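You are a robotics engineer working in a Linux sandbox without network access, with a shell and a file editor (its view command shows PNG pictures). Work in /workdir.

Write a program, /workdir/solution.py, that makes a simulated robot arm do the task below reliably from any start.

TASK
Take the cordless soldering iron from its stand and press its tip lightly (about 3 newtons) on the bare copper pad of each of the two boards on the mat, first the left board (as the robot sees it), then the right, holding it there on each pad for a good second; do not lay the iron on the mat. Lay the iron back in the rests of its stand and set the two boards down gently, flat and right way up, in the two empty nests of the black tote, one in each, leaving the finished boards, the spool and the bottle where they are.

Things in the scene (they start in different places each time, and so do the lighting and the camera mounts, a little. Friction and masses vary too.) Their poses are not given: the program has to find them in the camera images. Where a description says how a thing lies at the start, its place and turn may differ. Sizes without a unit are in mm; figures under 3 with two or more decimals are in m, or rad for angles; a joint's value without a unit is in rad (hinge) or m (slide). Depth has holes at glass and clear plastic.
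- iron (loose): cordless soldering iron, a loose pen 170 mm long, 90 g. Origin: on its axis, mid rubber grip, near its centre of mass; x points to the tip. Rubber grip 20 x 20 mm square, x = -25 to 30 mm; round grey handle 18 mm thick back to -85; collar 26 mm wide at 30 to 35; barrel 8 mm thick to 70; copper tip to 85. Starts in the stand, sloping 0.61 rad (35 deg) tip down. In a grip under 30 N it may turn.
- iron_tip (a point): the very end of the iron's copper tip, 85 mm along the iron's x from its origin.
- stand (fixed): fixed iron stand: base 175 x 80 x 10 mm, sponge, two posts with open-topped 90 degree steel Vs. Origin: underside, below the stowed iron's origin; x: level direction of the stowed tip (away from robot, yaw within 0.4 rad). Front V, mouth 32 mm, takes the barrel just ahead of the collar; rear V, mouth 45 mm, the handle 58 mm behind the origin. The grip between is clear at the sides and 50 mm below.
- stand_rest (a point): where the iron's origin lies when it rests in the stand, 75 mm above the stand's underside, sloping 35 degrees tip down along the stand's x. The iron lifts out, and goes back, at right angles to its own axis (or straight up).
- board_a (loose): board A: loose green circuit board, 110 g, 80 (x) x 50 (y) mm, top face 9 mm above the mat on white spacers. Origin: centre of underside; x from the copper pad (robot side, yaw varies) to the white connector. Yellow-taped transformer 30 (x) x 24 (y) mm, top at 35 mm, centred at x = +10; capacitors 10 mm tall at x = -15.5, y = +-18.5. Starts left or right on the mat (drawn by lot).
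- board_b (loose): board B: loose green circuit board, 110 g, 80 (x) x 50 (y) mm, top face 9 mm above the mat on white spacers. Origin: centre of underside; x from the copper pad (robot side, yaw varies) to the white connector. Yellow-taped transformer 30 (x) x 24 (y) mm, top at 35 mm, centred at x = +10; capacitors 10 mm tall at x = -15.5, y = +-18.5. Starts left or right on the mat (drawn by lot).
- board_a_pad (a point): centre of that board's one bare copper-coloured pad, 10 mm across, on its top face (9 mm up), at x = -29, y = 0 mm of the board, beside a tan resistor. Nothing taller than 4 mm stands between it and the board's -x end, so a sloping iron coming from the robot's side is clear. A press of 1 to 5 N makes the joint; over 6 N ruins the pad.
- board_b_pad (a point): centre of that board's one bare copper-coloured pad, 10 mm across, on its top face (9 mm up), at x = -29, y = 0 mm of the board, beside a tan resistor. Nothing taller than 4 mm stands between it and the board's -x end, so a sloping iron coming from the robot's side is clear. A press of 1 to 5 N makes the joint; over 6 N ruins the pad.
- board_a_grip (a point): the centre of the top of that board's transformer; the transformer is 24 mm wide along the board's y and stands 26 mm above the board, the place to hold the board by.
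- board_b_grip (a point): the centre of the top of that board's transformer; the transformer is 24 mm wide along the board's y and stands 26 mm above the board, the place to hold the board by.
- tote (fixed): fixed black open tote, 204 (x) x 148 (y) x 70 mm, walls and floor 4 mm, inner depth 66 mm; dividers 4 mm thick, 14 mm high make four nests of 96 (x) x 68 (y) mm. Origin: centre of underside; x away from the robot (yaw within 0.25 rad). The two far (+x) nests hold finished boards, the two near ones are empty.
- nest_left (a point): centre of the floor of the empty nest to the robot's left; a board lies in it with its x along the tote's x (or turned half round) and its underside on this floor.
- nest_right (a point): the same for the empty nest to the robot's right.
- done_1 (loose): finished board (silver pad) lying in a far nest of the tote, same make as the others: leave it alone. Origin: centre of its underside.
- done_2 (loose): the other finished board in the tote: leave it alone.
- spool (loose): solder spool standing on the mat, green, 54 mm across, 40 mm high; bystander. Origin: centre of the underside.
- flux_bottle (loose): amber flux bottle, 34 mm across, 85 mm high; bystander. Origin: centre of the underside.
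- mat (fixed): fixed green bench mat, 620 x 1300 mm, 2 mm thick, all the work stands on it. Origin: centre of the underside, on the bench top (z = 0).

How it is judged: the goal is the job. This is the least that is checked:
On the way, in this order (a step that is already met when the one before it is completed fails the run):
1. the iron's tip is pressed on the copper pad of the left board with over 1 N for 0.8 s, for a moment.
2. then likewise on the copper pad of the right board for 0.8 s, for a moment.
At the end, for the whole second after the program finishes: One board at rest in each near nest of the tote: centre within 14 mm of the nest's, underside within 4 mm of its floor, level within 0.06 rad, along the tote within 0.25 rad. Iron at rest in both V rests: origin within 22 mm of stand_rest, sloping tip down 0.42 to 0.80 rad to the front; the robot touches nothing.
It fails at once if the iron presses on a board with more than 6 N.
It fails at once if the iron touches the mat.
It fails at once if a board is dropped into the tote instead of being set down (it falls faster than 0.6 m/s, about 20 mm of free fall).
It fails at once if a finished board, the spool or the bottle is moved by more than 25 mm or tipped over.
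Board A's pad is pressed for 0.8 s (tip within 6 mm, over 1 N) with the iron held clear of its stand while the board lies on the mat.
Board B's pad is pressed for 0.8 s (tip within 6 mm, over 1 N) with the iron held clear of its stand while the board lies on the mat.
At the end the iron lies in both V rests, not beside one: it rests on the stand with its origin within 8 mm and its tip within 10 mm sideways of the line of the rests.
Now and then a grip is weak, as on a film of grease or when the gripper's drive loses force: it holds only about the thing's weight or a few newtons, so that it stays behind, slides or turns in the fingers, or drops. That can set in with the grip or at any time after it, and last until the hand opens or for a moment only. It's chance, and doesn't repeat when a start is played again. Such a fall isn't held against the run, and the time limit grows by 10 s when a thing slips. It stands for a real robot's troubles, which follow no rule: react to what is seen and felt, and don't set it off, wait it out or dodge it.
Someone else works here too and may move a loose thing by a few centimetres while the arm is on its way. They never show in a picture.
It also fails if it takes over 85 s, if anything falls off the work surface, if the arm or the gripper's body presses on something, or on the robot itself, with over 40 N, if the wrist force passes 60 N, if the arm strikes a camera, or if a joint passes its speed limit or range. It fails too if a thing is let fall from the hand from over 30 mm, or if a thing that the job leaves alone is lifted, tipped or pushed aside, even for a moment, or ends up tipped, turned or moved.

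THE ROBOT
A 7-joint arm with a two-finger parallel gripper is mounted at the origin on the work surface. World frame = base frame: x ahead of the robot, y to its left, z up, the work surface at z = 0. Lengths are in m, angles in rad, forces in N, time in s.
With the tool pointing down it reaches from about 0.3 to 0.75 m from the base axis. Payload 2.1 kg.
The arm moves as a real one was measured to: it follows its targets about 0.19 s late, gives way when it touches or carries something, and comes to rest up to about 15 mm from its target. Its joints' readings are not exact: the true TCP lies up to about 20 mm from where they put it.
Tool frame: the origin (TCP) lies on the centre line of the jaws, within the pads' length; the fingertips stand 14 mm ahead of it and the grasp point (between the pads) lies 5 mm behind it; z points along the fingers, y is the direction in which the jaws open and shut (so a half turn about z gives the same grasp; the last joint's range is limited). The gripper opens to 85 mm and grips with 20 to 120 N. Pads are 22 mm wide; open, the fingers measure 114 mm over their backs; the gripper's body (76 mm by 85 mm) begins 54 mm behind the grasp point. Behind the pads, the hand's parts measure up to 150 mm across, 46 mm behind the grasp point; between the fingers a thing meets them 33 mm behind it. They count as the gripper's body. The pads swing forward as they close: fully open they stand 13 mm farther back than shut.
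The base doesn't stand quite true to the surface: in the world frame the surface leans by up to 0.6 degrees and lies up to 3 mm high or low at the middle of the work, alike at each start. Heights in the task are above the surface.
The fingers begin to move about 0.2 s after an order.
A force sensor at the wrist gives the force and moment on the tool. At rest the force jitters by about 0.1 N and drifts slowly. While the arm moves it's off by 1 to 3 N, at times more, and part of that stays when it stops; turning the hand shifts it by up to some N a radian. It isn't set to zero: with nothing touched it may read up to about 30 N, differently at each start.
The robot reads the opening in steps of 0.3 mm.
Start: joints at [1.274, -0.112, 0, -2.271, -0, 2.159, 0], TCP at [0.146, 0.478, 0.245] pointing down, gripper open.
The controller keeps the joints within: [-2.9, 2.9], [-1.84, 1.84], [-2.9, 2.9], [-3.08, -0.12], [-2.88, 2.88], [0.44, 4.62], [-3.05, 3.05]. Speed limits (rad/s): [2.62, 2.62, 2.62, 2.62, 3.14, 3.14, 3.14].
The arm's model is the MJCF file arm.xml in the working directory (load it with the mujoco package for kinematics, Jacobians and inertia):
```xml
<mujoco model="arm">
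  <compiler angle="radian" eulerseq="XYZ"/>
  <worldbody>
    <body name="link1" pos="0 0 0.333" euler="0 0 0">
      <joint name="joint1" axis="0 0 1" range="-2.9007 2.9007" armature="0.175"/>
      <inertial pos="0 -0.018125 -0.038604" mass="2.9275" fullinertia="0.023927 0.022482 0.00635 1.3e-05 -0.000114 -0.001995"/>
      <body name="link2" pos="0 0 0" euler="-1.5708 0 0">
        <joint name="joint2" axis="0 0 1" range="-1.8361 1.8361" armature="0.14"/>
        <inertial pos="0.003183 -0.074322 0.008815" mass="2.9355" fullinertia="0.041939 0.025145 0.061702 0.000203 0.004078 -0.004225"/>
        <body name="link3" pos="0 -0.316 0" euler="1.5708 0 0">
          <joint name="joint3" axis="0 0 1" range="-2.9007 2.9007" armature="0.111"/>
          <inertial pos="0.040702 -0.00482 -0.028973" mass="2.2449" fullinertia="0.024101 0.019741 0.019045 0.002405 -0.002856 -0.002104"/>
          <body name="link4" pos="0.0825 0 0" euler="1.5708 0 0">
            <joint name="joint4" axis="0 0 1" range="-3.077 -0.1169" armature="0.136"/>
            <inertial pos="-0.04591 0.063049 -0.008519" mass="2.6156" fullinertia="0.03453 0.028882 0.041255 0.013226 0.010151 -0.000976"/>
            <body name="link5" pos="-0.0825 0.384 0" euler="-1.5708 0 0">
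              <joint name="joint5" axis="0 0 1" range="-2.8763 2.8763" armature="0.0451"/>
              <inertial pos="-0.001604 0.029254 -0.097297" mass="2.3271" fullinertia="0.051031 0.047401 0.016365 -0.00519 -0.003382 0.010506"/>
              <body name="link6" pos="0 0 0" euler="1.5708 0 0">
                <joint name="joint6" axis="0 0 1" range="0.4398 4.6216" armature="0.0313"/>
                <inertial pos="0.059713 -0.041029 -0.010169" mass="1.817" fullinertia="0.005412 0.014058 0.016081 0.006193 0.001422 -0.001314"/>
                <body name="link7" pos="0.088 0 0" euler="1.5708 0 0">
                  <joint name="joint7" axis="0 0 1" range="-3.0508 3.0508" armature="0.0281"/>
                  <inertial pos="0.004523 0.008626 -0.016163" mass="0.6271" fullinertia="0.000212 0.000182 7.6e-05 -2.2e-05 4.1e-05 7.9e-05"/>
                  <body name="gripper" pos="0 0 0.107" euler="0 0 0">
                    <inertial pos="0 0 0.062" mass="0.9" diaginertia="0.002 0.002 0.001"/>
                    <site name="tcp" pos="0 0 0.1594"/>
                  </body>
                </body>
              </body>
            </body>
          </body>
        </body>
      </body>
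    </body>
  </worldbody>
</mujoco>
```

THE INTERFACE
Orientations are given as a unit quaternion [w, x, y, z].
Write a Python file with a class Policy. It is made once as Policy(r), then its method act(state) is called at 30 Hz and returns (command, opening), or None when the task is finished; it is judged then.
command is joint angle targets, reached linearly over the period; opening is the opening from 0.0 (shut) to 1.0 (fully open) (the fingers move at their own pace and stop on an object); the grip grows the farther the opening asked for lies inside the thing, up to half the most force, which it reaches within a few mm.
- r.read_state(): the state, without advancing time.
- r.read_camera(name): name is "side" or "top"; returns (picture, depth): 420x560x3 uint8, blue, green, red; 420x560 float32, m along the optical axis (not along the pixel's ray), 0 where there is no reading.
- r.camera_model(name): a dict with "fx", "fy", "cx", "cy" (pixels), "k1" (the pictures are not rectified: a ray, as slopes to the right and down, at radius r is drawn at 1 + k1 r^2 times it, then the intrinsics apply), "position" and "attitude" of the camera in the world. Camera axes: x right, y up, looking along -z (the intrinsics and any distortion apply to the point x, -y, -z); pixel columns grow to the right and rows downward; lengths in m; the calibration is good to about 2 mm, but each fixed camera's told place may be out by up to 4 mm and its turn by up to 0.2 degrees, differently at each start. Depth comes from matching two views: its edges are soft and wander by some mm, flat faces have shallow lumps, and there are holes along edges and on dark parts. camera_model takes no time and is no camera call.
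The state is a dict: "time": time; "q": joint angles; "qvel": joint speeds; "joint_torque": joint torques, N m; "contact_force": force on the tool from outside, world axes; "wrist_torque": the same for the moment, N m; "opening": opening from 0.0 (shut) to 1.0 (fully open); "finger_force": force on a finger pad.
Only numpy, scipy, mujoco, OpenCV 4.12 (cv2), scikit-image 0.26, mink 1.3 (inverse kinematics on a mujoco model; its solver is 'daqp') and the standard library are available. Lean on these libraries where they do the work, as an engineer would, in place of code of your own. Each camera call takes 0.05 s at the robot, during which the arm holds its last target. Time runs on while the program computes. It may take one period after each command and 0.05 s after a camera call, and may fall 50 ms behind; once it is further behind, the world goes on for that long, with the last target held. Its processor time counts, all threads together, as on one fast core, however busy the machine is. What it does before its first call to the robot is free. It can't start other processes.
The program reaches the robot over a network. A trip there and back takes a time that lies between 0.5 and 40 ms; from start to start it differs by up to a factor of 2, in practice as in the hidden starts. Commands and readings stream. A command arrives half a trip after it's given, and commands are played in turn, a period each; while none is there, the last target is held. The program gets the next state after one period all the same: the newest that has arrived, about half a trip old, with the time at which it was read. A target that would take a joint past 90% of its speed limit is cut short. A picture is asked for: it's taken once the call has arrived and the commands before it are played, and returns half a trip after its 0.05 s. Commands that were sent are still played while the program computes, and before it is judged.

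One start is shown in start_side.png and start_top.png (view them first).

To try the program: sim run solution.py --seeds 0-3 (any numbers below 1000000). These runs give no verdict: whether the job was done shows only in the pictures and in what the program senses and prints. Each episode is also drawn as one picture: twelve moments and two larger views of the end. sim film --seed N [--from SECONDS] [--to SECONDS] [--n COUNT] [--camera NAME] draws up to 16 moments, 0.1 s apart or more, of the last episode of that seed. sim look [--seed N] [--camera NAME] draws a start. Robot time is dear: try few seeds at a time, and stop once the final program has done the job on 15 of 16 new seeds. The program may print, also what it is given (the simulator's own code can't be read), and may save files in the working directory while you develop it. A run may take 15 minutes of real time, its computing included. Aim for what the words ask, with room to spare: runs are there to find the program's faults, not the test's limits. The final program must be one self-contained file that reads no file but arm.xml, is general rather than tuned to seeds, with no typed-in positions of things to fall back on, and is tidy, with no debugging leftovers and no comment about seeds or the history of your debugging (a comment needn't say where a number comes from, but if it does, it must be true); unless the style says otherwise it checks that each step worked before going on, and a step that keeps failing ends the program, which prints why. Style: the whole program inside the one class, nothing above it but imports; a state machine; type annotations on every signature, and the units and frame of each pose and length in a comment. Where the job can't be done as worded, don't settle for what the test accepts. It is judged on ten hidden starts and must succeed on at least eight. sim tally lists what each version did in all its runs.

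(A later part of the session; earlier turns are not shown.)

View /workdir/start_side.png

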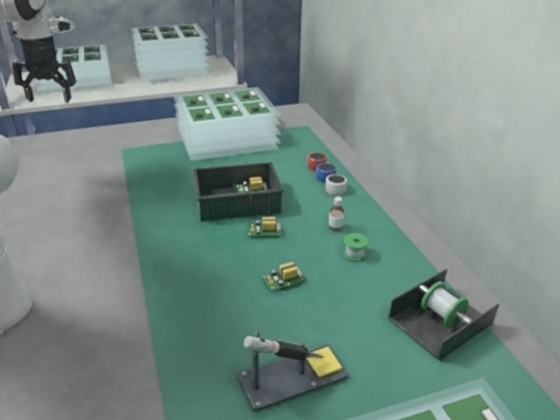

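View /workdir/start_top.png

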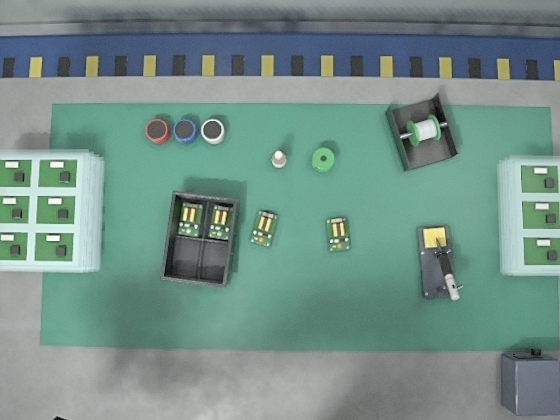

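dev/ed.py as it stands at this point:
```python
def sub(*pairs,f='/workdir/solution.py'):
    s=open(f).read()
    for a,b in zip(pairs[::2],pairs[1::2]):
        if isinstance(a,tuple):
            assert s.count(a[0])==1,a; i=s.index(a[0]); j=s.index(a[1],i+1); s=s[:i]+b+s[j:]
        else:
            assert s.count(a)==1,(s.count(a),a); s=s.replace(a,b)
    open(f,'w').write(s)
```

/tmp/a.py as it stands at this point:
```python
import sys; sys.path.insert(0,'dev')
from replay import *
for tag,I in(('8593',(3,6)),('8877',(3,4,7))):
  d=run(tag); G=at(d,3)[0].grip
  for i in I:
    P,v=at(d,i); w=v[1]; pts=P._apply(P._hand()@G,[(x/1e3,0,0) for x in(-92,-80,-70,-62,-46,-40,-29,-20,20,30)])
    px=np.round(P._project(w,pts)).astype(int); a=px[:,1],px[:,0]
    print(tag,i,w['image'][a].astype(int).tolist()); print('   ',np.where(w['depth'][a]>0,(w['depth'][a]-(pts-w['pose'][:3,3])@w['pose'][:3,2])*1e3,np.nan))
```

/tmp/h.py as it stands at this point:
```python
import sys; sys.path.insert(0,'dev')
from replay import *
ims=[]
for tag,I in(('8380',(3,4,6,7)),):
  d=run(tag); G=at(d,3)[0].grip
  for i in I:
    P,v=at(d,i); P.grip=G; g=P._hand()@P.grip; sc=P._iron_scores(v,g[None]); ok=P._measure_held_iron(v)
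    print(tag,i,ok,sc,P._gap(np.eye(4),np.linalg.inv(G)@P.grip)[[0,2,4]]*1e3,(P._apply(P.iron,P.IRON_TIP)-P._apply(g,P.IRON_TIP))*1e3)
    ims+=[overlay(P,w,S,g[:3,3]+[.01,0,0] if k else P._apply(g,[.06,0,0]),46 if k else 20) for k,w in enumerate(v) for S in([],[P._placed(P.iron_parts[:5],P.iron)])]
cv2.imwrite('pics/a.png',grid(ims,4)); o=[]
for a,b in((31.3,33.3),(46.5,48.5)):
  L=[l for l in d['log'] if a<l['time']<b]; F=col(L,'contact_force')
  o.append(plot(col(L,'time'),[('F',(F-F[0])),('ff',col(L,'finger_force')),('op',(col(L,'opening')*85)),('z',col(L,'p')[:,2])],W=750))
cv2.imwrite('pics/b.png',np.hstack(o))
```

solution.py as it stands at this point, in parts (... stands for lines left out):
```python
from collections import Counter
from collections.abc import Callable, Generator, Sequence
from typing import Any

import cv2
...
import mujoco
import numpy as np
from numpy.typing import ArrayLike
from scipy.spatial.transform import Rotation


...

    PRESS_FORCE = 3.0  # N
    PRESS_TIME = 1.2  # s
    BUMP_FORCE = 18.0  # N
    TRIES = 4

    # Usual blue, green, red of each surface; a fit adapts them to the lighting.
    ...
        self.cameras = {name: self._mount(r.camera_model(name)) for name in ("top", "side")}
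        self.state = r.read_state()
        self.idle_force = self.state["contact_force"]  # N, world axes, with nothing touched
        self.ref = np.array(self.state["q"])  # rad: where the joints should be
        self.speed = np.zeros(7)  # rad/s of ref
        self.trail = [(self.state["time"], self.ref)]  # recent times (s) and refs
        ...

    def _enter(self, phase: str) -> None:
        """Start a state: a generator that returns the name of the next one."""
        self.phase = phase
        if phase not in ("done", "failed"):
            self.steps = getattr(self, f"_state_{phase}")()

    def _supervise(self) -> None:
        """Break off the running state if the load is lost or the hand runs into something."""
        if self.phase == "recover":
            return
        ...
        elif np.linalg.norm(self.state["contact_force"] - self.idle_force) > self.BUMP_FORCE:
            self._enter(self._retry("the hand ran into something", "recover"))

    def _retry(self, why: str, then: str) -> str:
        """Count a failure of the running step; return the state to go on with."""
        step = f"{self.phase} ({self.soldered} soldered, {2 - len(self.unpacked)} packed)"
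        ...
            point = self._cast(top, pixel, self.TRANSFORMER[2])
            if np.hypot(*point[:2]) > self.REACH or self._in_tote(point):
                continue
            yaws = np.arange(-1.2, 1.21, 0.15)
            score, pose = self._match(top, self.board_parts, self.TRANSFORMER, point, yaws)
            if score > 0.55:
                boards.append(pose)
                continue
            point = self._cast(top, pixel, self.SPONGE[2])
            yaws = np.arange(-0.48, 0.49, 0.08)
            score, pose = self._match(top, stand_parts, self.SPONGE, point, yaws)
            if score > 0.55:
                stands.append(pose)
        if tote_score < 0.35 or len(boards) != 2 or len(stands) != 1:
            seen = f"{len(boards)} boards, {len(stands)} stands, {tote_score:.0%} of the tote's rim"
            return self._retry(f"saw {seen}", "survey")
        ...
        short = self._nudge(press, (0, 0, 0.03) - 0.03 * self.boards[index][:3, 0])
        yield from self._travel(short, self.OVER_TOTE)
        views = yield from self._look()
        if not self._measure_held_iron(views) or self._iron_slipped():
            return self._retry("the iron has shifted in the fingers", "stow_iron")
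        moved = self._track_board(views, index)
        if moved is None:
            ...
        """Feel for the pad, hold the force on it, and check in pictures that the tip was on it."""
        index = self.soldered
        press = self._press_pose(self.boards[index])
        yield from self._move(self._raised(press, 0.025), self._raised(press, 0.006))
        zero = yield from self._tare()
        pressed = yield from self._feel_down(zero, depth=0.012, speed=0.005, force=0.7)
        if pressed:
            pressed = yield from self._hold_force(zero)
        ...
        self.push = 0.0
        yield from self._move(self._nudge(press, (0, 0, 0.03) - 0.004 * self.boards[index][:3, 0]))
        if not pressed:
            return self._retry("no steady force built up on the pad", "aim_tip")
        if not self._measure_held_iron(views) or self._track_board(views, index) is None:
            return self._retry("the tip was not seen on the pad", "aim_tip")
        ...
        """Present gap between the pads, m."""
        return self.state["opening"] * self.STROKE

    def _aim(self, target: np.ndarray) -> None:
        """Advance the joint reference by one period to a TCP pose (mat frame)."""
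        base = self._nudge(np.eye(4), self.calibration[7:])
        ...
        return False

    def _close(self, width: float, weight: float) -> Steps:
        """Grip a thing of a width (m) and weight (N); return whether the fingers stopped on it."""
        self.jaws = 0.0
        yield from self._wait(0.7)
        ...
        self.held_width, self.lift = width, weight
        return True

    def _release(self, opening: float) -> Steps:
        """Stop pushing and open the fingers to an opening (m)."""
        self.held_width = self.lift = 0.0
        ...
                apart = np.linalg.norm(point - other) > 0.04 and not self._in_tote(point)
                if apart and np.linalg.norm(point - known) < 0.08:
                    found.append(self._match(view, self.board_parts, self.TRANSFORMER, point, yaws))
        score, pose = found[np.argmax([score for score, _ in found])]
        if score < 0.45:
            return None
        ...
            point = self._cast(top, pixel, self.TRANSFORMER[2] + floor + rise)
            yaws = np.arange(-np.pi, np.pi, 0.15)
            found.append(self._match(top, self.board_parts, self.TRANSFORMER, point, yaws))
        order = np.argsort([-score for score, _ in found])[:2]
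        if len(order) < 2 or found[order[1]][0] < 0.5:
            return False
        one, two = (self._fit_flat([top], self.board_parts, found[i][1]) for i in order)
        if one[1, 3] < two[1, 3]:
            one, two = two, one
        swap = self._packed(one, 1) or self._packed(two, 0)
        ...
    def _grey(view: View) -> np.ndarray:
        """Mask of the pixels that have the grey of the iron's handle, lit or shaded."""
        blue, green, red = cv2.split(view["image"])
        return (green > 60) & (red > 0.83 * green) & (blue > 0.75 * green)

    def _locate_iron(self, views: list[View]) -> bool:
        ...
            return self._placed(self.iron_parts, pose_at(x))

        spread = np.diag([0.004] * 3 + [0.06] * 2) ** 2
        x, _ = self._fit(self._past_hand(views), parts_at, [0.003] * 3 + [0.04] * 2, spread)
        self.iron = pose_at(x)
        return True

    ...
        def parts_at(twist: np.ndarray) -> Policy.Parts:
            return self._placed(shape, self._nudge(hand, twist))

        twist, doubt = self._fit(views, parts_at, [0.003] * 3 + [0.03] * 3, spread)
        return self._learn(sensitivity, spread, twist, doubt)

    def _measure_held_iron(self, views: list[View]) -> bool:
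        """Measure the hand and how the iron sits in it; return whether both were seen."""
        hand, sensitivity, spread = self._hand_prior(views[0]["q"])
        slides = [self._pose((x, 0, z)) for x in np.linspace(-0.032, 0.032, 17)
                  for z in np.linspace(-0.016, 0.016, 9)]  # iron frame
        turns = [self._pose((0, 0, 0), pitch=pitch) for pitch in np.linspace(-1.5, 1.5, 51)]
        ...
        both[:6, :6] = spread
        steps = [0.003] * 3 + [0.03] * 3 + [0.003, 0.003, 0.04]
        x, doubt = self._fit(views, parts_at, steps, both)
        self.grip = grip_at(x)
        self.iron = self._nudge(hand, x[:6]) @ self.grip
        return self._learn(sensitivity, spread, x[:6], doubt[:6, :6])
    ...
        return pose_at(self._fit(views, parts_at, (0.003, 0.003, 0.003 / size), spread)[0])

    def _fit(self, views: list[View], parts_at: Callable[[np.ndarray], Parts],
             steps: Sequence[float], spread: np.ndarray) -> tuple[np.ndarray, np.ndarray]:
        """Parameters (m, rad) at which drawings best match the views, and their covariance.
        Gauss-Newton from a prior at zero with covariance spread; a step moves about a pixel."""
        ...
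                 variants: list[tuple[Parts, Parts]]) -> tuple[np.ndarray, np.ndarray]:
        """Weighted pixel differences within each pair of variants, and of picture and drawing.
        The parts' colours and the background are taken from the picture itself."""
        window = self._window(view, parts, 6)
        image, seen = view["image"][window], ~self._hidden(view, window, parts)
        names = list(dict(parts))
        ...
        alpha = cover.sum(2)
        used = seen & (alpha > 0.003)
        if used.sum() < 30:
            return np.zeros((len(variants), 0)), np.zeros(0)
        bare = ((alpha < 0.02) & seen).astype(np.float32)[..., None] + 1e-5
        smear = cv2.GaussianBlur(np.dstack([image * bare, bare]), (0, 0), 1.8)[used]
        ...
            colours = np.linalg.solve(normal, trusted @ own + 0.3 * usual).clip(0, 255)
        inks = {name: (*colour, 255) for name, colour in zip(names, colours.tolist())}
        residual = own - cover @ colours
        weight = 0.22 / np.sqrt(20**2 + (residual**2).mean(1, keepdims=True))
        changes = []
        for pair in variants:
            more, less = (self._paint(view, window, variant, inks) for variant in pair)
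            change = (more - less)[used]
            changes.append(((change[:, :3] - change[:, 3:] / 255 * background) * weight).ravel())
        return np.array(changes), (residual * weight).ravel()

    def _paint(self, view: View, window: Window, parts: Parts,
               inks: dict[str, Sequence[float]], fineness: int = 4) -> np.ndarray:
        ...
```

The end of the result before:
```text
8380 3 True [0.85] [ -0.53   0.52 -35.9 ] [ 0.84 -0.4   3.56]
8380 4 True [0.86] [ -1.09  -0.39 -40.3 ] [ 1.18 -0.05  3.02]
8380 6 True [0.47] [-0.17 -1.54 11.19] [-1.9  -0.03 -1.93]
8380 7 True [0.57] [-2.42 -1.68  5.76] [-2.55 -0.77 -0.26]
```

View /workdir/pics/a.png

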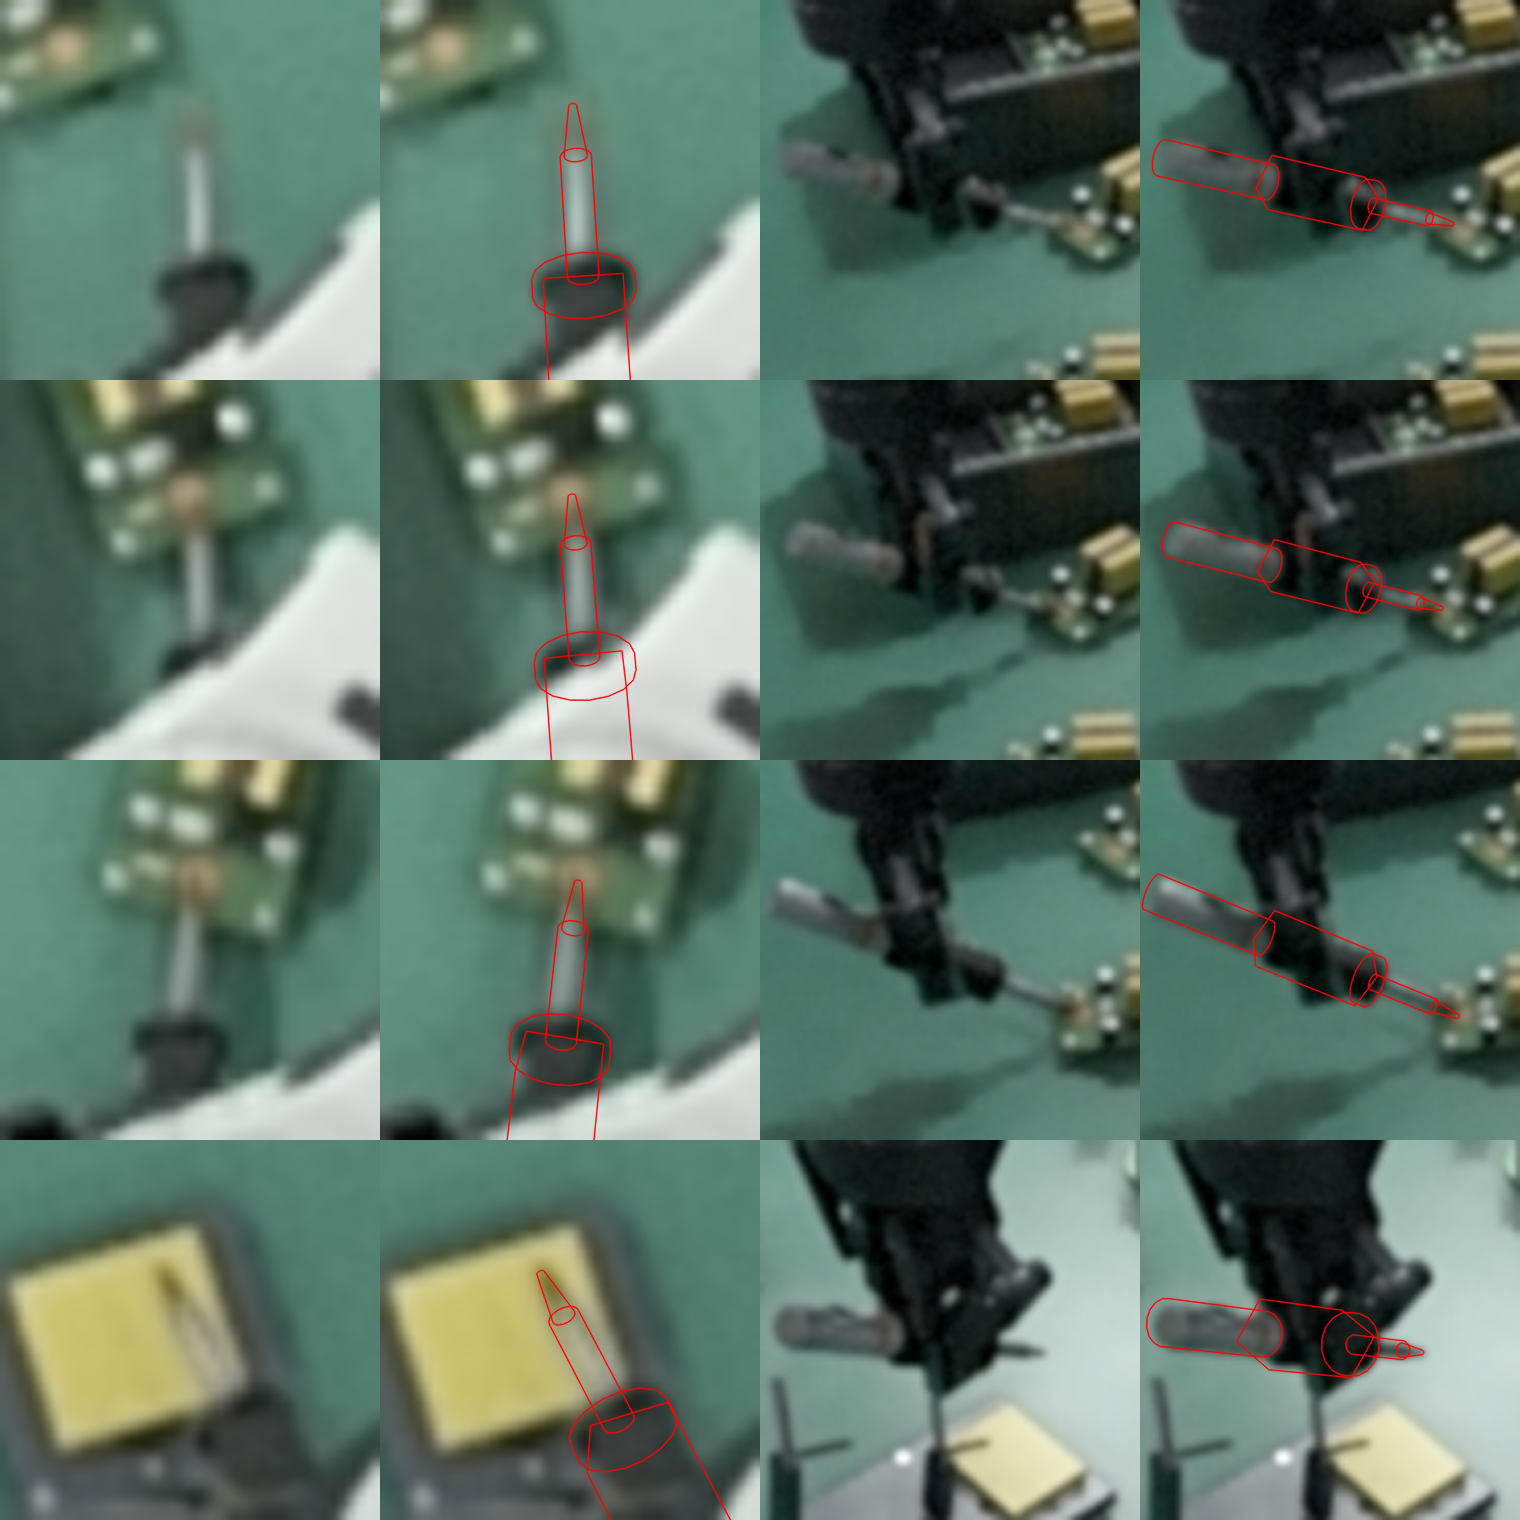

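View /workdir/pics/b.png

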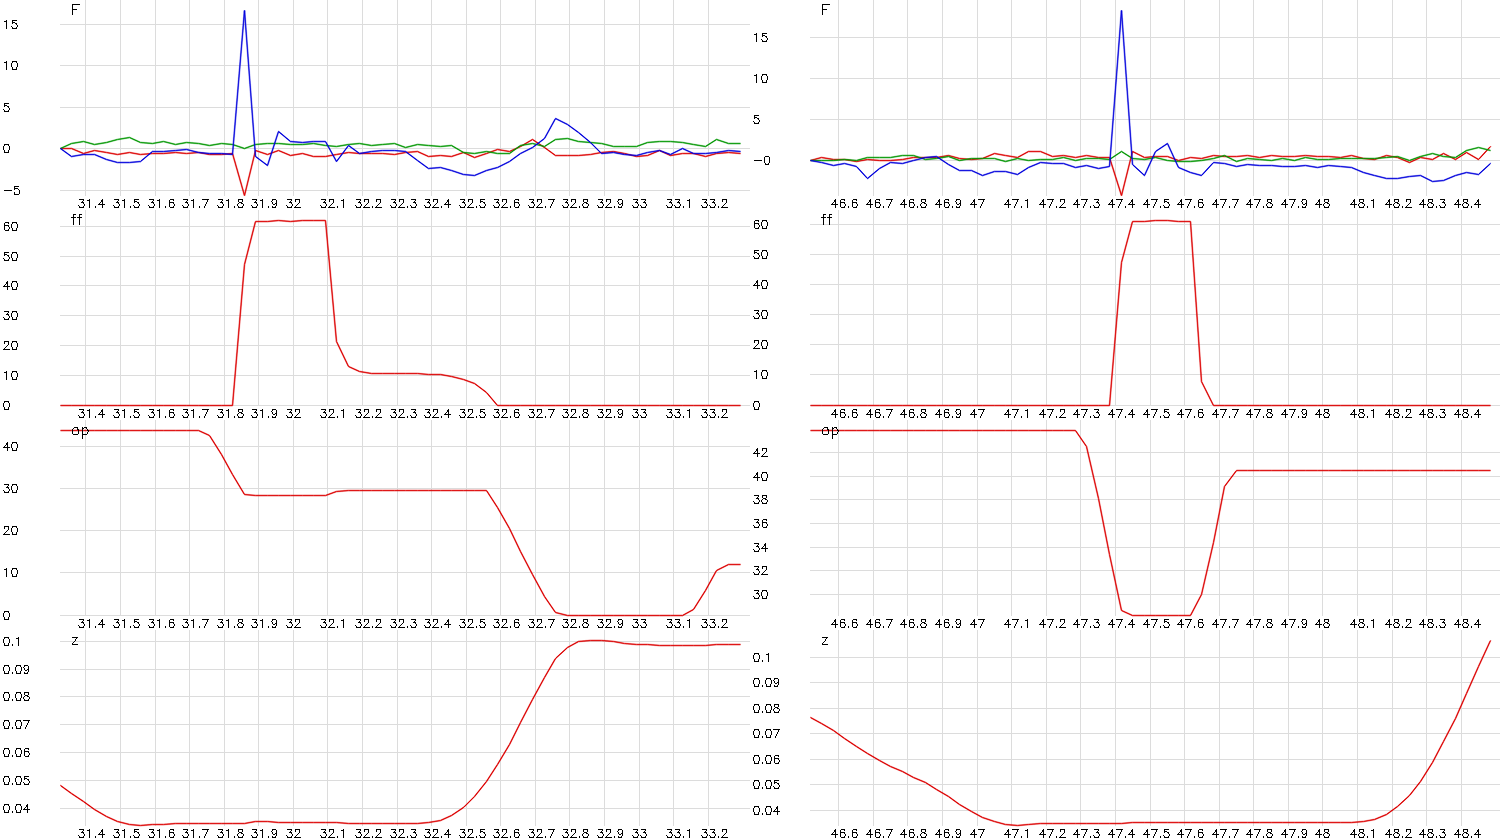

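```bash
cd /workdir; python - <<'E'
import sys; sys.path.insert(0,'dev')
from ed import sub
sub("from collections import Counter","from collections import Counter, deque",
"    BUMP_FORCE = 18.0  # N\n","    BUMP_FORCE = 14.0  # N\n    FIRM_GRIP = 30.0  # N on a finger pad\n",
"        self.ref = np.array(self.state","        self.loads = deque([0.0] * 3, maxlen=3)  # N over idle_force, the latest readings\n        self.ref = np.array(self.state",
'''        self.phase = phase
''','''        self.phase, self.push = phase, 0.0
''',
('        """Break off the running state',"    def _retry"),'''        """Break off the running state if the grip fails or the hand runs into something."""
        self.loads.append(np.linalg.norm(self.state["contact_force"] - self.idle_force))
        if self._opening() < self.held_width - 0.008:
            self.held_width = self.lift = 0.0
            self._enter(self._retry("the load slipped out of the hand", "recover"))
        elif self.phase != "recover" and min(self.loads) > self.BUMP_FORCE:
            self._enter(self._retry("the hand ran into something", "recover"))
        elif self.phase == "press" and not self._firm():
            self._enter(self._retry("the grip went weak", "aim_tip"))

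''',
("            yaws = np.arange(-1.2, 1.21, 0.15)","        if tote_score"),'''            yaws = np.arange(-1.2, 1.21, 0.15)
            as_board, board = self._match(top, self.board_parts, self.TRANSFORMER, point, yaws)
            point = self._cast(top, pixel, self.SPONGE[2])
            yaws = np.arange(-0.48, 0.49, 0.08)
            as_stand, stand = self._match(top, stand_parts, self.SPONGE, point, yaws)
            if as_board > max(as_stand, 0.55):
                boards.append(board)
            elif as_stand > 0.55:
                stands.append(stand)
''',
'''        if not self._measure_held_iron(views) or self._iron_slipped():
            return self._retry("the iron has shifted in the fingers", "stow_iron")''',
'''        if not self._measure_held_iron(views) or self._iron_slipped() or not self._firm():
            return self._retry("the iron does not sit well in the fingers", "stow_iron")''',
"self._raised(press, 0.025), self._raised(press, 0.006))","self._raised(press, 0.028), self._raised(press, 0.010))",
"depth=0.012, speed=0.005","depth=0.017, speed=0.006",
'"no steady force built up on the pad", "aim_tip"','"no steady force built up on the pad", "stow_iron"',
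'''    def _aim(self''','''    def _firm(self) -> bool:
        return self.state["finger_force"] > self.FIRM_GRIP

    def _aim(self''',
('        """Grip a thing of a width',"    def _release"),'''        """Grip a thing of a width (m) and weight (N); return whether it is firmly held."""
        wide = self.jaws
        for _ in range(2):
            for self.jaws in np.linspace(wide, width - 0.004, 9):
                yield
            self.jaws = 0.0
            yield from self._wait(0.45)
            if abs(self._opening() - width) < 0.004 and self._firm():
                self.held_width, self.lift = width, weight
                return True
            print(f"{self.state['time']:.1f} s, {self.phase}: no firm grip; letting go")
            yield from self._release(wide)
        return False

''',
'''        x, _ = self._fit(self._past_hand(views), parts_at, [0.003] * 3 + [0.04] * 2, spread)
        self.iron = pose_at(x)''','''        steps = [0.003] * 3 + [0.04] * 2
        self.iron = pose_at(self._fit(self._past_hand(views), parts_at, steps, spread)[0])''',
"        twist, doubt = self._fit(","        twist, doubt, _ = self._fit(",
("        slides = [self._pose((x, 0, z))","        self.grip = grip_at(x)"),'''        # A slip is a slide along x and z (m) and a pitch (rad) in the iron's frame.
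        slips = np.mgrid[-8:9, -5:6, -25:26].reshape(3, -1).T * (0.004, 0.004, 0.06)
        moves = np.tile(np.eye(4), (len(slips), 1, 1))
        moves[:, [0, 2], 3] = slips[:, :2]
        moves[:, :3, :3] = Rotation.from_euler("y", slips[:, 2:]).as_matrix()
        scores = self._iron_scores(views, hand @ self.grip @ moves)
        if scores.max() < 0.3:
            return False
        guesses = [np.zeros(9)]
        if scores.max() > scores[len(slips) // 2] + 0.1:
            guesses.append(np.r_[np.zeros(6), slips[scores.argmax()]])

        def grip_at(x: np.ndarray) -> np.ndarray:
            return self.grip @ self._pose((x[6], 0, x[7]), pitch=x[8])

        def parts_at(x: np.ndarray) -> Policy.Parts:
            shape = self._hand_shape(views[0]["gap"], self._placed(self.iron_parts, grip_at(x)))
            return self._placed(shape, self._nudge(hand, x[:6]))

        both = block_diag(spread, np.diag([0.005, 0.005, 0.08]) ** 2)
        steps = [0.003] * 3 + [0.03] * 3 + [0.003, 0.003, 0.04]
        fits = [self._fit(views, parts_at, steps, both, guess) for guess in guesses]
        x, doubt, _ = max(fits, key=itemgetter(2))
        if (abs(x[6:]) < (0.003, 0.003, 0.06)).all():  # so small a slip is mostly the lighting
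            snug = np.diag([0.0007, 0.0007, 0.008]) ** 2
            x -= doubt[:, 6:] @ np.linalg.solve(doubt[6:, 6:] + snug, x[6:])
''',
"from typing import Any","from operator import itemgetter\nfrom typing import Any",
"from scipy.spatial","from scipy.linalg import block_diag\nfrom scipy.spatial",
"found[np.argmax([score for score, _ in found])]","max(found, key=itemgetter(0))",
("        order = np.argsort(","        if one[1, 3]"),'''        found.sort(key=itemgetter(0), reverse=True)
        if len(found) < 2 or found[1][0] < 0.42:
            return False
        one, two = (self._fit_flat([top], self.board_parts, pose) for _, pose in found[:2])
''',
"(green > 60) &","(green > 50) &",
("             steps: Sequence[float], spread","        window = self._window(view, parts, 6)"),'''             steps: ArrayLike, spread: np.ndarray,
             guess: ArrayLike = 0.0) -> tuple[np.ndarray, np.ndarray, float]:
        """Parameters (m, rad) at which drawings best match the views, their covariance and merit.
        Gauss-Newton from a guess with covariance spread; each of steps moves about a pixel."""
        steps = np.array(steps)
        prior = np.linalg.inv(spread)
        x = np.zeros(len(steps)) + guess
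        for _ in range(10):
            parts = parts_at(x)
            variants = [(parts_at(x + step / 2), parts_at(x - step / 2)) for step in np.diag(steps)]
            changes, residuals, merits = zip(*(self._compare(v, parts, variants) for v in views))
            jacobian = np.hstack(changes) / steps[:, None]
            hessian = jacobian @ jacobian.T + prior
            update = np.linalg.solve(hessian, jacobian @ np.hstack(residuals) + prior @ (guess - x))
            x += update
            if (abs(update) < 0.04 * steps).all():
                break
            x += 0.4 * update  # the robust weights make plain steps fall short
        return x, np.linalg.inv(hessian), sum(merits)

    def _compare(self, view: View, parts: Parts,
                 variants: list[tuple[Parts, Parts]]) -> tuple[np.ndarray, np.ndarray, float]:
        """Weighted pixel differences within each pair of variants and of picture and drawing, and
        the drawing's merit over bare background. Colours and background come from the picture."""
''',
"np.zeros((len(variants), 0)), np.zeros(0)","np.zeros((len(variants), 0)), np.zeros(0), 0.0",
'''        weight = 0.22 / np.sqrt(20**2 + (residual**2).mean(1, keepdims=True))
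''','''        misfit = 20**2 + (residual**2).mean(1)
        merit = np.log((20**2 + ((image[used] - background) ** 2).mean(1)) / misfit).sum()
        weight = 0.22 / np.sqrt(misfit[:, None])
''',
"(residual * weight).ravel()\n","(residual * weight).ravel(), merit\n",
)
E
python /tmp/h.py; time sim run dev/dbg.py --seeds 2,5,6,7,8,9
```

```text
8380 3 True [0.85] [-0.25  0.09 -9.53] [0.15 0.02 1.99]
8380 4 True [0.86] [ -0.41  -0.54 -12.54] [0.46 0.29 0.77]
8380 6 True [0.63] [-0.16 -0.81  3.45] [-1.53 -0.39 -1.39]
8380 7 True [0.57] [-0.96 -1.47  0.76] [-1.59 -0.59 -0.56]
seed 2: ran (51.31 s, 2.3 s of it while the program computed)
  peaks (forces smoothed over 0.04 s; joint_speed as a share of its limit): {'wrist_N': 3.7, 'joint_speed': 0.65}; upsets: ['board_a was moved 19 mm at 5.7 s']
  printed:
      3.8 calibrate hand [ 3.1 -0.   2.2 -1.8  2.9  5.2] chi 1.2 True
      5.4 take_iron hand [ 0.1  0.2  0.5 -1.3  9.3 17. ] chi 6.1 True
      5.4 take_iron ironscore 0.67
      6.8 close 19.1 58.6 [-1.6 -0.7  1.5]
      10.2 aim_tip hand [ 0.8  0.9  0.8  3.5 -8.3  3. ] chi 2.0 True
      10.2    held True (0.99, 0.95) dgrip [ 0.2 -0.2  7.9] dtip [ 0.7  0.  -0.7]
      10.2    board 0 [0.82, 0.81, 0.54, 0.53] [-0.  -0.   1.8]
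      13.0 press felt True 7.5
      15.4 press hand [ 0.8 -0.4 -0.9  0.2  9.9 -0.6] chi 3.1 True
      15.4    held True (0.97, 0.93) dgrip [-0.2 -0.4 -4.3] dtip [-0.4  0.  -0.2]
      15.4    board 0 [0.83, 0.82, 0.54, 0.54] [-0.  -0.1  2.2]
      MISS [ 0.1 -0.5  0.7] ok=True max 3.1 last-s mean 2.9 t>1N 1.6
      17.6 aim_tip hand [-0.  -0.4  0.5  3.5 -0.6 -3.1] chi 0.8 True
      17.6    held True (1.0, 0.88) dgrip [-0.4 -0.6 -9.2] dtip [-0.9  0.  -0. ]
      17.6    board 1 [0.66, 0.8, 0.29, 0.57] [16.8 -9.3  9. ]
      20.8 press felt True 8.2
      23.2 press hand [-0.2  0.  -0.1  4.5 -3.4 -3.4] chi 0.9 True
      23.2    held True (1.0, 1.0) dgrip [-0.4 -0.1 -6.3] dtip [-0.8 -0.   0.3]
      23.2    board 1 [0.82, 0.8, 0.6, 0.59] [-0.   0.  -1.9]
      MISS [-0.6  0.   1.4] ok=True max 3.1 last-s mean 2.9 t>1N 1.6
      25.5 stow_iron hand [-0.3 -0.   0.2  0.3  9.1 13.6] chi 4.9 True
      25.5    held True (1.0, 0.93) dgrip [-0.  -0.4  4.9] dtip [ 0.3  0.  -0.7]
      27.4 stow_iron felt True 3.7
      29.1 stow_iron ironscore 0.6
      iron vs rest True [-0.3 -1.1  1.7 -0.  14.   2.6]
      31.9    board 0 [-1.0, 0.53, 0.53] [-0.4 -0.5 23.1]
      33.5 close 28.9 37.0 [-1.   0.2  2. ]
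      37.3 place_board felt True 12.8
      40.7    board 1 [-1.0, 0.57, 0.57] [-0.4 -0.4 21.1]
      42.3 close 28.6 60.5 [-0.1  0.2  1.5]
      46.4 place_board felt True 12.1
      49.6 inspect ironscore 0.76
      iron vs rest True [-0.  -0.8  0.7  0.   2.8 -6.9]
      boards True [0.61, 0.67] [  2.2  -0.1  -0.  -17. ] [ 1.4 -0.5 -0.  -6.7]
    both pads pressed, the iron stowed, both boards packed
    survey@0.0 calibrate@0.3 take_iron@3.8 aim_tip@7.9 press@10.2 aim_tip@15.4 press@17.6 stow_iron@23.2 pick_board@29.1 place_board@33.5 pick_board@38.7 place_board@42.3 inspect@47.7 done@49.6
    tag 5719
seed 5: ran (52.79 s, 2.15 s of it while the program computed)
  peaks (forces smoothed over 0.04 s; joint_speed as a share of its limit): {'wrist_N': 4.65, 'joint_speed': 0.64}
  printed:
      3.8 calibrate hand [-4.   3.  -0.7  5.8  6.  -5.5] chi 2.4 True
      5.5 take_iron hand [ 1.5  0.1  0.4 -3.2  1.2 -4.3] chi 4.6 True
      5.5 take_iron ironscore 0.96
      6.9 close 19.1 58.5 [ 0.3 -0.8  0.3]
      10.3 aim_tip hand [ 1.9 -0.8 -0.2 -2.2  2.7 -3. ] chi 2.7 True
      10.3    held True (0.95, 0.89) dgrip [0.1 0.3 4.8] dtip [ 0.4 -0.  -0. ]
      10.3    board 0 [0.79, 0.75, 0.67, 0.66] [-0.1 -0.   2.7]
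      13.7 press felt True 9.4
      16.0 press hand [-0.1 -0.4 -0.   0.   1.2 -1.4] chi 0.2 True
      16.0    held True (0.98, 0.98) dgrip [-0.1  0.1  1.8] dtip [ 0.  0. -0.]
      16.0    board 0 [0.79, 0.76, 0.39, 0.68, 0.68] [-0.  -0.   0.2]
      MISS [ 0.1 -0.7  0.2] ok=True max 3.1 last-s mean 2.9 t>1N 1.5
      18.2 aim_tip hand [ 0.7 -1.2  0.9  2.3  9.   0. ] chi 6.8 True
      18.2    held True (0.99, 0.97) dgrip [ 0.3  0.  -2.9] dtip [ 0.2 -0.   0.2]
      18.2    board 1 [0.83, 0.81, 0.69, 0.69] [-0.1 -0.  -2.3]
      21.1 press felt True 8.7
      23.9 press hand [-0.1 -0.4  0.4  4.2 11.   6.2] chi 3.6 True
      23.9    held True (0.98, 0.98) dgrip [-0.4  0.1 -2.9] dtip [-0.5 -0.   0.3]
      23.9    board 1 [0.83, 0.81, 0.7, 0.7] [-0.   0.  -0.7]
      MISS [-1.4  0.3  0.1] ok=True max 3.1 last-s mean 2.8 t>1N 1.9
      26.4 stow_iron hand [-0.3  0.5  0.4  1.  -1.7  0.3] chi 1.5 True
      26.4    held True (1.0, 1.0) dgrip [-0.3  0.2 -1.4] dtip [-0.4 -0.   0.3]
      28.4 stow_iron felt True 5.8
      30.1 stow_iron ironscore 0.96
      iron vs rest True [-1.2 -2.1  1.5 -0.2 22.7 18.7]
      33.4    board 0 [-1.0, 0.66, 0.66] [-0.2  0.  19.6]
      35.1 close 28.3 60.4 [ 0.1 -0.9  1.1]
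      38.9 place_board felt True 13.3
      42.2    board 1 [-1.0, 0.68, 0.67] [-0.3 -0.1 -1.1]
      43.8 close 28.3 60.9 [ 0.5 -0.5  2.2]
      47.7 place_board felt True 13.5
      51.1 inspect ironscore 0.93
      iron vs rest True [ 0.3 -0.4  0.3  0.   7.6 -5.4]
      boards True [0.6, 0.69] [ -0.5  -1.7  -0.  -29.4] [-0.1 -2.7 -0.  -1.1]
    both pads pressed, the iron stowed, both boards packed
    survey@0.0 calibrate@0.3 take_iron@3.8 aim_tip@8.0 press@10.3 aim_tip@16.0 press@18.2 stow_iron@23.9 pick_board@30.1 place_board@35.1 pick_board@40.2 place_board@43.8 inspect@49.1 done@51.1
    tag 7791
seed 6: ran (66.78 s, 2.63 s of it while the program computed)
  peaks (forces smoothed over 0.04 s; joint_speed as a share of its limit): {'wrist_N': 5.04, 'joint_speed': 0.8}
  printed:
      4.0 calibrate hand [-3.5 -1.7  0.2  2.  10.9  6.7] chi 3.2 True
      5.8 take_iron hand [ 1.7 -0.5  0.1 -1.4  0.1 -4.1] chi 4.7 True
      5.8 take_iron ironscore 0.87
      7.2 close 19.1 58.5 [ 0.6 -0.2  0.6]
      10.8 aim_tip hand [ 0.6 -0.  -0.  -2.7  0.8 -0.9] chi 0.3 True
      10.8    held True (0.98, 0.9) dgrip [-0.5  0.7 -3.9] dtip [-0.7 -0.   0.9]
    10.8 s, aim_tip (0 soldered, 0 packed): the iron does not sit well in the fingers; retrying
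      13.8 stow_iron hand [0.6 0.6 0.2 5.9 2.8 0.9] chi 1.9 True
      13.8    held True (0.93, 0.7) dgrip [-0.1 -0.1 -0.6] dtip [-0.1  0.  -0.1]
      16.0 stow_iron felt True 6.8
      17.8 stow_iron ironscore 0.87
      iron vs rest True [-0.9 -0.4  0.5 -0.1 19.7  9.3]
      18.8 take_iron hand [ 0.6 -0.2 -0.1 -0.6  2.1 -3.4] chi 1.3 True
      18.8 take_iron ironscore 0.78
      20.2 close 19.1 58.4 [-0.7  0.8  3.9]
      23.8 aim_tip hand [ 0.3 -0.   0.  -1.5 -1.7  1.1] chi 0.3 True
      23.8    held True (0.93, 0.6) dgrip [-0.2  0.8  4.1] dtip [ 0.1 -0.   0.6]
      23.8    board 0 [0.83, 0.82, 0.75, 0.76] [ 0.  -0.  -5.2]
      27.1 press felt True 10.2
      30.0 press hand [ 0.2  0.2 -0.1  0.4 -4.2 -0.6] chi 0.5 True
      30.0    held True (0.92, 0.65) dgrip [ 0.1  0.5 -1.6] dtip [ 0.  -0.   0.6]
      30.0    board 0 [0.86, 0.83, 0.78, 0.79] [ 0.  -0.   0.1]
      MISS [ 0.5 -0.  -1. ] ok=True max 2.9 last-s mean 2.7 t>1N 2.1
      32.2 aim_tip hand [-0.2 -0.4  0.3  3.1 -1.2 -4.4] chi 1.0 True
      32.2    held True (0.92, 0.92) dgrip [ 0.3  0.  -0.9] dtip [0.3 0.  0.1]
      32.2    board 1 [0.85, 0.82, 0.78, 0.78] [-0.  -0.1 -5.7]
      35.7 press felt True 11.5
      38.0 press hand [-0.2 -0.2 -0.1 -1.8 -1.3 -0.4] chi 0.3 True
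      38.0    held True (0.96, 0.96) dgrip [-0.2  0.7 -0.4] dtip [-0.2 -0.   0.7]
      38.0    board 1 [0.85, 0.83, 0.78, 0.77] [0. 0. 1.]
      MISS [ 0.2 -0.  -2. ] ok=True max 3.1 last-s mean 2.9 t>1N 1.6
      40.7 stow_iron hand [0.2 0.4 0.3 6.2 0.2 1.5] chi 1.5 True
      40.7    held True (0.95, 0.61) dgrip [ 0.3 -0.6  3.3] dtip [ 0.5  0.  -0.8]
      42.9 stow_iron felt True 6.4
      44.6 stow_iron ironscore 0.87
      iron vs rest True [-1.3 -0.7  0.7 -0.1 19.2  9.4]
      47.5    board 0 [-1.0, 0.66, 0.65] [-0.1 -0.6 -8.7]
      49.1 close 28.3 60.1 [-0.1 -1.   1.6]
      52.9 place_board felt True 13.2
      56.2    board 1 [-1.0, 0.76, 0.75] [ -0.4  -0.4 -14.5]
      57.8 close 28.3 60.8 [ 0.2 -0.6  2. ]
      61.7 place_board felt True 13.1
      65.0 inspect ironscore 0.91
      iron vs rest True [ 0.1  0.1  0.1 -0.  14.5  1.5]
      boards True [0.63, 0.66] [-2.2  0.2 -0.  13.1] [-1.6 -1.4 -0.  16.3]
    both pads pressed, the iron stowed, both boards packed
    survey@0.0 calibrate@0.3 take_iron@4.0 aim_tip@8.3 stow_iron@10.8 take_iron@17.8 aim_tip@21.3 press@23.8 aim_tip@30.0 press@32.2 stow_iron@38.0 pick_board@44.6 place_board@49.1 pick_board@54.2 place_board@57.8 inspect@63.0 done@65.0
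    tag 8328
seed 7: ran (50.8 s, 1.95 s of it while the program computed)
  peaks (forces smoothed over 0.04 s; joint_speed as a share of its limit): {'wrist_N': 4.57, 'joint_speed': 0.79}
  printed:
      3.9 calibrate hand [-4.  -1.6 -0.2 -3.6  4.5  8. ] chi 2.5 True
      5.4 take_iron hand [ 1.   0.4  0.7 -2.2  7.6  8.9] chi 5.2 True
      5.4 take_iron ironscore 0.96
      6.9 close 19.1 58.6 [-0.8 -1.6  1. ]
      10.2 aim_tip hand [ 1.2 -0.1  0.8 -0.2  4.6  2.4] chi 2.1 True
      10.2    held True (0.86, 0.78) dgrip [-0.2 -0.2  3.6] dtip [ 0.   0.  -0.4]
      10.2    board 0 [0.89, 0.88, 0.76, 0.76] [ 0.   0.  -0.3]
      13.1 press felt True 8.1
      15.5 press hand [ 0.3 -0.2  0.1  0.3 -0.   2.8] chi 0.3 True
      15.5    held True (0.78, 0.78) dgrip [-0.2  0.1  1.9] dtip [-0.1  0.  -0.1]
      15.5    board 0 [0.89, 0.88, 0.77, 0.77] [ 0.  -0.  -0.7]
      MISS [ 0.  -0.2  1.9] ok=True max 3.0 last-s mean 2.8 t>1N 1.6
      17.7 aim_tip hand [-0.1 -0.5  0.5  2.   1.3  1. ] chi 1.0 True
      17.7    held True (0.91, 0.9) dgrip [ 0.1 -0.4  2.1] dtip [ 0.2  0.  -0.5]
      17.7    board 1 [0.87, 0.86, 0.76, 0.75] [ 0.  -0.1  2.4]
      20.5 press felt True 7.5
      22.9 press hand [-0.1  0.1  0.3  1.1 -0.1  3.4] chi 0.4 True
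      22.9    held True (0.85, 0.8) dgrip [-0.1 -0.2  2.3] dtip [ 0.1  0.  -0.3]
      22.9    board 1 [0.88, 0.87, 0.77, 0.75] [ 0.  -0.1  1.7]
      MISS [-0.   0.7  3.2] ok=True max 3.1 last-s mean 2.9 t>1N 1.6
      25.2 stow_iron hand [-0.1  0.1 -0.2 -0.9  8.5 -6.3] chi 2.1 True
      25.2    held True (0.8, 0.77) dgrip [ -0.3   0.5 -11.6] dtip [-1.  -0.   1.2]
      27.3 stow_iron felt True 6.5
      29.1 stow_iron ironscore 0.97
      iron vs rest True [ 0.2 -0.2  0.3  0.   8.1 -4.5]
      31.3    board 0 [-1.0, 0.77, 0.75] [  0.2  -0.3 -10.4]
      32.9 close 28.3 60.3 [-0.7 -0.4  1.2]
      36.7 place_board felt True 13.5
      40.1    board 1 [-1.0, 0.74, 0.74] [ 0.2 -0.4 -9.9]
      41.8 close 28.3 60.9 [-0.3 -0.6  1.4]
      45.8 place_board felt True 11.9
      49.0 inspect ironscore 0.91
      iron vs rest True [-0.3 -0.5  0.5  0.   3.3 -5.6]
      boards True [0.65, 0.74] [-0.6 -0.1 -0.  10.7] [-0.3 -1.7 -0.   0.1]
    both pads pressed, the iron stowed, both boards packed
    survey@0.0 calibrate@0.3 take_iron@3.9 aim_tip@7.9 press@10.2 aim_tip@15.5 press@17.7 stow_iron@22.9 pick_board@29.1 place_board@32.9 pick_board@38.1 place_board@41.8 inspect@47.1 done@49.0
    tag 1425
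seed 8: ran (54.66 s, 2.27 s of it while the program computed)
  peaks (forces smoothed over 0.04 s; joint_speed as a share of its limit): {'wrist_N': 4.71, 'joint_speed': 0.76}; upsets: ['board_a was moved 16 mm at 9.5 s']
  printed:
      4.2 calibrate hand [-1.5  0.   1.1  2.4  5.8 10. ] chi 2.1 True
      5.7 take_iron hand [ 1.3 -0.5 -0.2  0.   2.9  0.8] chi 3.2 True
      5.7 take_iron ironscore 0.99
      7.1 close 19.1 58.3 [-2.   2.7  3.8]
      10.3 aim_tip hand [ 0.3 -0.8 -1.2 -3.   0.7 -3.4] chi 1.6 True
      10.3    held True (0.99, 0.98) dgrip [-0.1  0.4  1.7] dtip [ 0.  -0.   0.3]
      10.3    board 0 [0.79, 0.77, 0.75, 0.76] [ 8.5 13.  -0.2]
      13.6 press felt True 10.9
      16.2 press hand [-0.3 -0.1 -0.5 -1.4 -0.2  0.4] chi 0.4 True
      16.2    held True (0.96, 0.96) dgrip [-0.4  0.3  1.2] dtip [-0.3 -0.   0.3]
      16.2    board 0 [0.8, 0.78, 0.76, 0.76] [ 0.  -0.  -0.1]
      MISS [-0.9 -0.3 -1.9] ok=True max 3.1 last-s mean 2.8 t>1N 1.6
      18.4 aim_tip hand [ 0.6 -0.5 -0.5  1.8  0.6  3.4] chi 1.7 True
      18.4    held True (0.76, 0.74) dgrip [-0.2 -0.   5.2] dtip [ 0.1  0.  -0.4]
      18.4    board 1 [0.78, 0.76, 0.31, 0.76, 0.76] [-0.2 -0.2 -2.4]
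      21.9 press felt True 11.0
      24.2 press hand [ 0.  -0.  -0.2  0.8 -0.6  2.5] chi 0.2 True
      24.2    held True (0.83, 0.75) dgrip [-0.1  0.2  0.7] dtip [-0.1 -0.   0.2]
      24.2    board 1 [0.79, 0.78, 0.44, 0.76, 0.76] [-0.  -0.   0.2]
      MISS [ 0.3  0.2 -1.3] ok=True max 3.0 last-s mean 2.9 t>1N 1.6
      26.6 stow_iron hand [ 0.  -0.2  0.4 -2.   1.   0.9] chi 0.5 True
      26.6    held True (0.88, 0.88) dgrip [-0.4 -0.5  4.3] dtip [-0.2  0.  -0.8]
      28.9 stow_iron felt True 9.1
      30.8 stow_iron ironscore 0.96
      iron vs rest True [ 1.   0.2  1.   0.  -7.1  8.5]
      33.2    board 0 [-1.0, 0.76, 0.75] [-3.2 -0.4 13.1]
    34.8 s, pick_board: no firm grip; letting go
      36.1 close 28.3 60.8 [0.5 1.2 0.5]
      40.3 place_board felt True 14.5
      43.8    board 1 [-1.0, 0.76, 0.77] [-0.5 -0.3  9.4]
      45.4 close 28.3 60.6 [0.9 1.2 1.7]
      49.6 place_board felt True 14.5
      52.9 inspect ironscore 0.95
      iron vs rest True [ 1.1  0.2  0.9  0.  -7.5  5.3]
      boards True [0.74, 0.67] [ 1.6  0.3 -0.  -2.4] [ 1.7 -2.4 -0.   2.7]
    both pads pressed, the iron stowed, both boards packed
    survey@0.0 calibrate@0.4 take_iron@4.2 aim_tip@8.1 press@10.3 aim_tip@16.2 press@18.4 stow_iron@24.2 pick_board@30.8 place_board@36.1 pick_board@41.7 place_board@45.4 inspect@51.0 done@52.9
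    tag 8305
seed 9: ran (54.93 s, 3.06 s of it while the program computed)
  peaks (forces smoothed over 0.04 s; joint_speed as a share of its limit): {'wrist_N': 4.19, 'joint_speed': 0.77}; upsets: ['board_a was moved 22 mm at 3.0 s']
  printed:
      4.3 calibrate hand [2.3 1.  1.2 2.3 1.6 1.1] chi 0.5 True
      6.0 take_iron hand [ 1.5 -0.2  0.1  0.6 -0.6 -4.3] chi 3.9 True
      6.0 take_iron ironscore 0.86
      7.4 close 19.1 58.6 [-0.  -0.7  0.4]
      10.8 aim_tip hand [ 1.2  0.4  0.3 -0.6  8.   6.2] chi 3.1 True
      10.8    held True (0.97, 0.8) dgrip [ 0.1 -0.  -3.8] dtip [-0.1 -0.   0.2]
      10.8    board 0 [0.78, 0.77, 0.3, 0.63, 0.64] [0.  0.  1.6]
    11.2 s, press (0 soldered, 0 packed): the grip went weak; retrying
      11.7 aim_tip hand [ 0.1 -0.3 -0.2 -0.8  4.4  7.8] chi 1.6 True
      11.7    held True (0.92, 0.68) dgrip [-1.7  3.9 94.8] dtip [ 3.4  0.  -2.3]
      11.7    board 0 [0.78, 0.77, 0.3, 0.63, 0.64] [ 0.  -0.   0.7]
      15.1 press felt True 10.3
      17.7 press hand [ 0.8  0.  -0.   0.9  1.3 -0.8] chi 1.4 True
      17.7    held True (0.9, 0.88) dgrip [ 0.   0.3 -2.3] dtip [-0.1 -0.   0.4]
      17.7    board 0 [0.81, 0.8, 0.64, 0.65] [ 0.  -0.  -0.5]
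      MISS [ 0.8 -0.1 -0.8] ok=True max 3.0 last-s mean 2.8 t>1N 1.8
      19.7 aim_tip hand [ 0.3 -0.2  0.3  0.9  6.1 10. ] chi 2.9 True
      19.7    held True (0.95, 0.64) dgrip [ 0.7 -0.3 -0.3] dtip [ 0.7 -0.  -0.3]
      19.7    board 1 [0.38, 0.82, 0.3, 0.46, 0.68] [-19.1 -11.    1.7]
      22.8 press felt True 9.8
      25.6 press hand [-0.2 -0.   0.1  1.3  6.8 12.5] chi 3.8 True
      25.6    held True (0.96, 0.93) dgrip [ 0.2  0.1 -2.1] dtip [ 0.1 -0.   0.3]
      25.6    board 1 [0.83, 0.81, 0.7, 0.7] [ 0.   0.  -1.3]
      MISS [-0.8  0.9 -0.8] ok=True max 3.0 last-s mean 2.7 t>1N 1.8
      28.2 stow_iron hand [-0.1  0.1  0.5  5.3 -1.1 -5.4] chi 1.6 True
      28.2    held True (0.91, 0.71) dgrip [-0.6 -0.6  1.9] dtip [-0.5  0.  -0.7]
      30.4 stow_iron felt True 5.5
      32.2 stow_iron ironscore 0.96
      iron vs rest True [-1.6 -1.2  1.4 -0.  20.   2.3]
      35.0    board 0 [-1.0, 0.62, 0.63] [ 0.1 -0.2 -0.3]
    36.6 s, pick_board: no firm grip; letting go
      37.9 close 28.3 61.2 [-0.7  0.   0.3]
      41.3 place_board felt True 7.8
      44.5    board 1 [-1.0, 0.68, 0.68] [ 0.  -0.5  6.5]
      46.1 close 28.6 59.9 [-0.4 -0.1  1.5]
      49.9 place_board felt True 13.0
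      53.2 inspect ironscore 0.91
      iron vs rest True [ -0.8  -0.5   0.6   0.1  10.3 -11.8]
      boards True [0.66, 0.57] [-0.7  0.1 -0.  -1. ] [-0.9 -0.4 -0.  -6.5]
    both pads pressed, the iron stowed, both boards packed
    survey@0.0 calibrate@0.3 take_iron@4.3 aim_tip@8.5 press@10.8 aim_tip@11.2 press@11.7 aim_tip@17.7 press@19.7 stow_iron@25.6 pick_board@32.2 place_board@37.9 pick_board@42.6 place_board@46.1 inspect@51.2 done@53.2
    tag 9589
seed 2 drawn, picture: /workdir/pics/film_28_2.png
seed 5 drawn, picture: /workdir/pics/film_28_5.png
seed 6 drawn, picture: /workdir/pics/film_28_6.png
seed 7 drawn, picture: /workdir/pics/film_28_7.png
seed 8 drawn, picture: /workdir/pics/film_28_8.png
seed 9 drawn, picture: /workdir/pics/film_28_9.png
6 run

real	2m16.749s
user	0m0.023s
sys	0m0.004s
```

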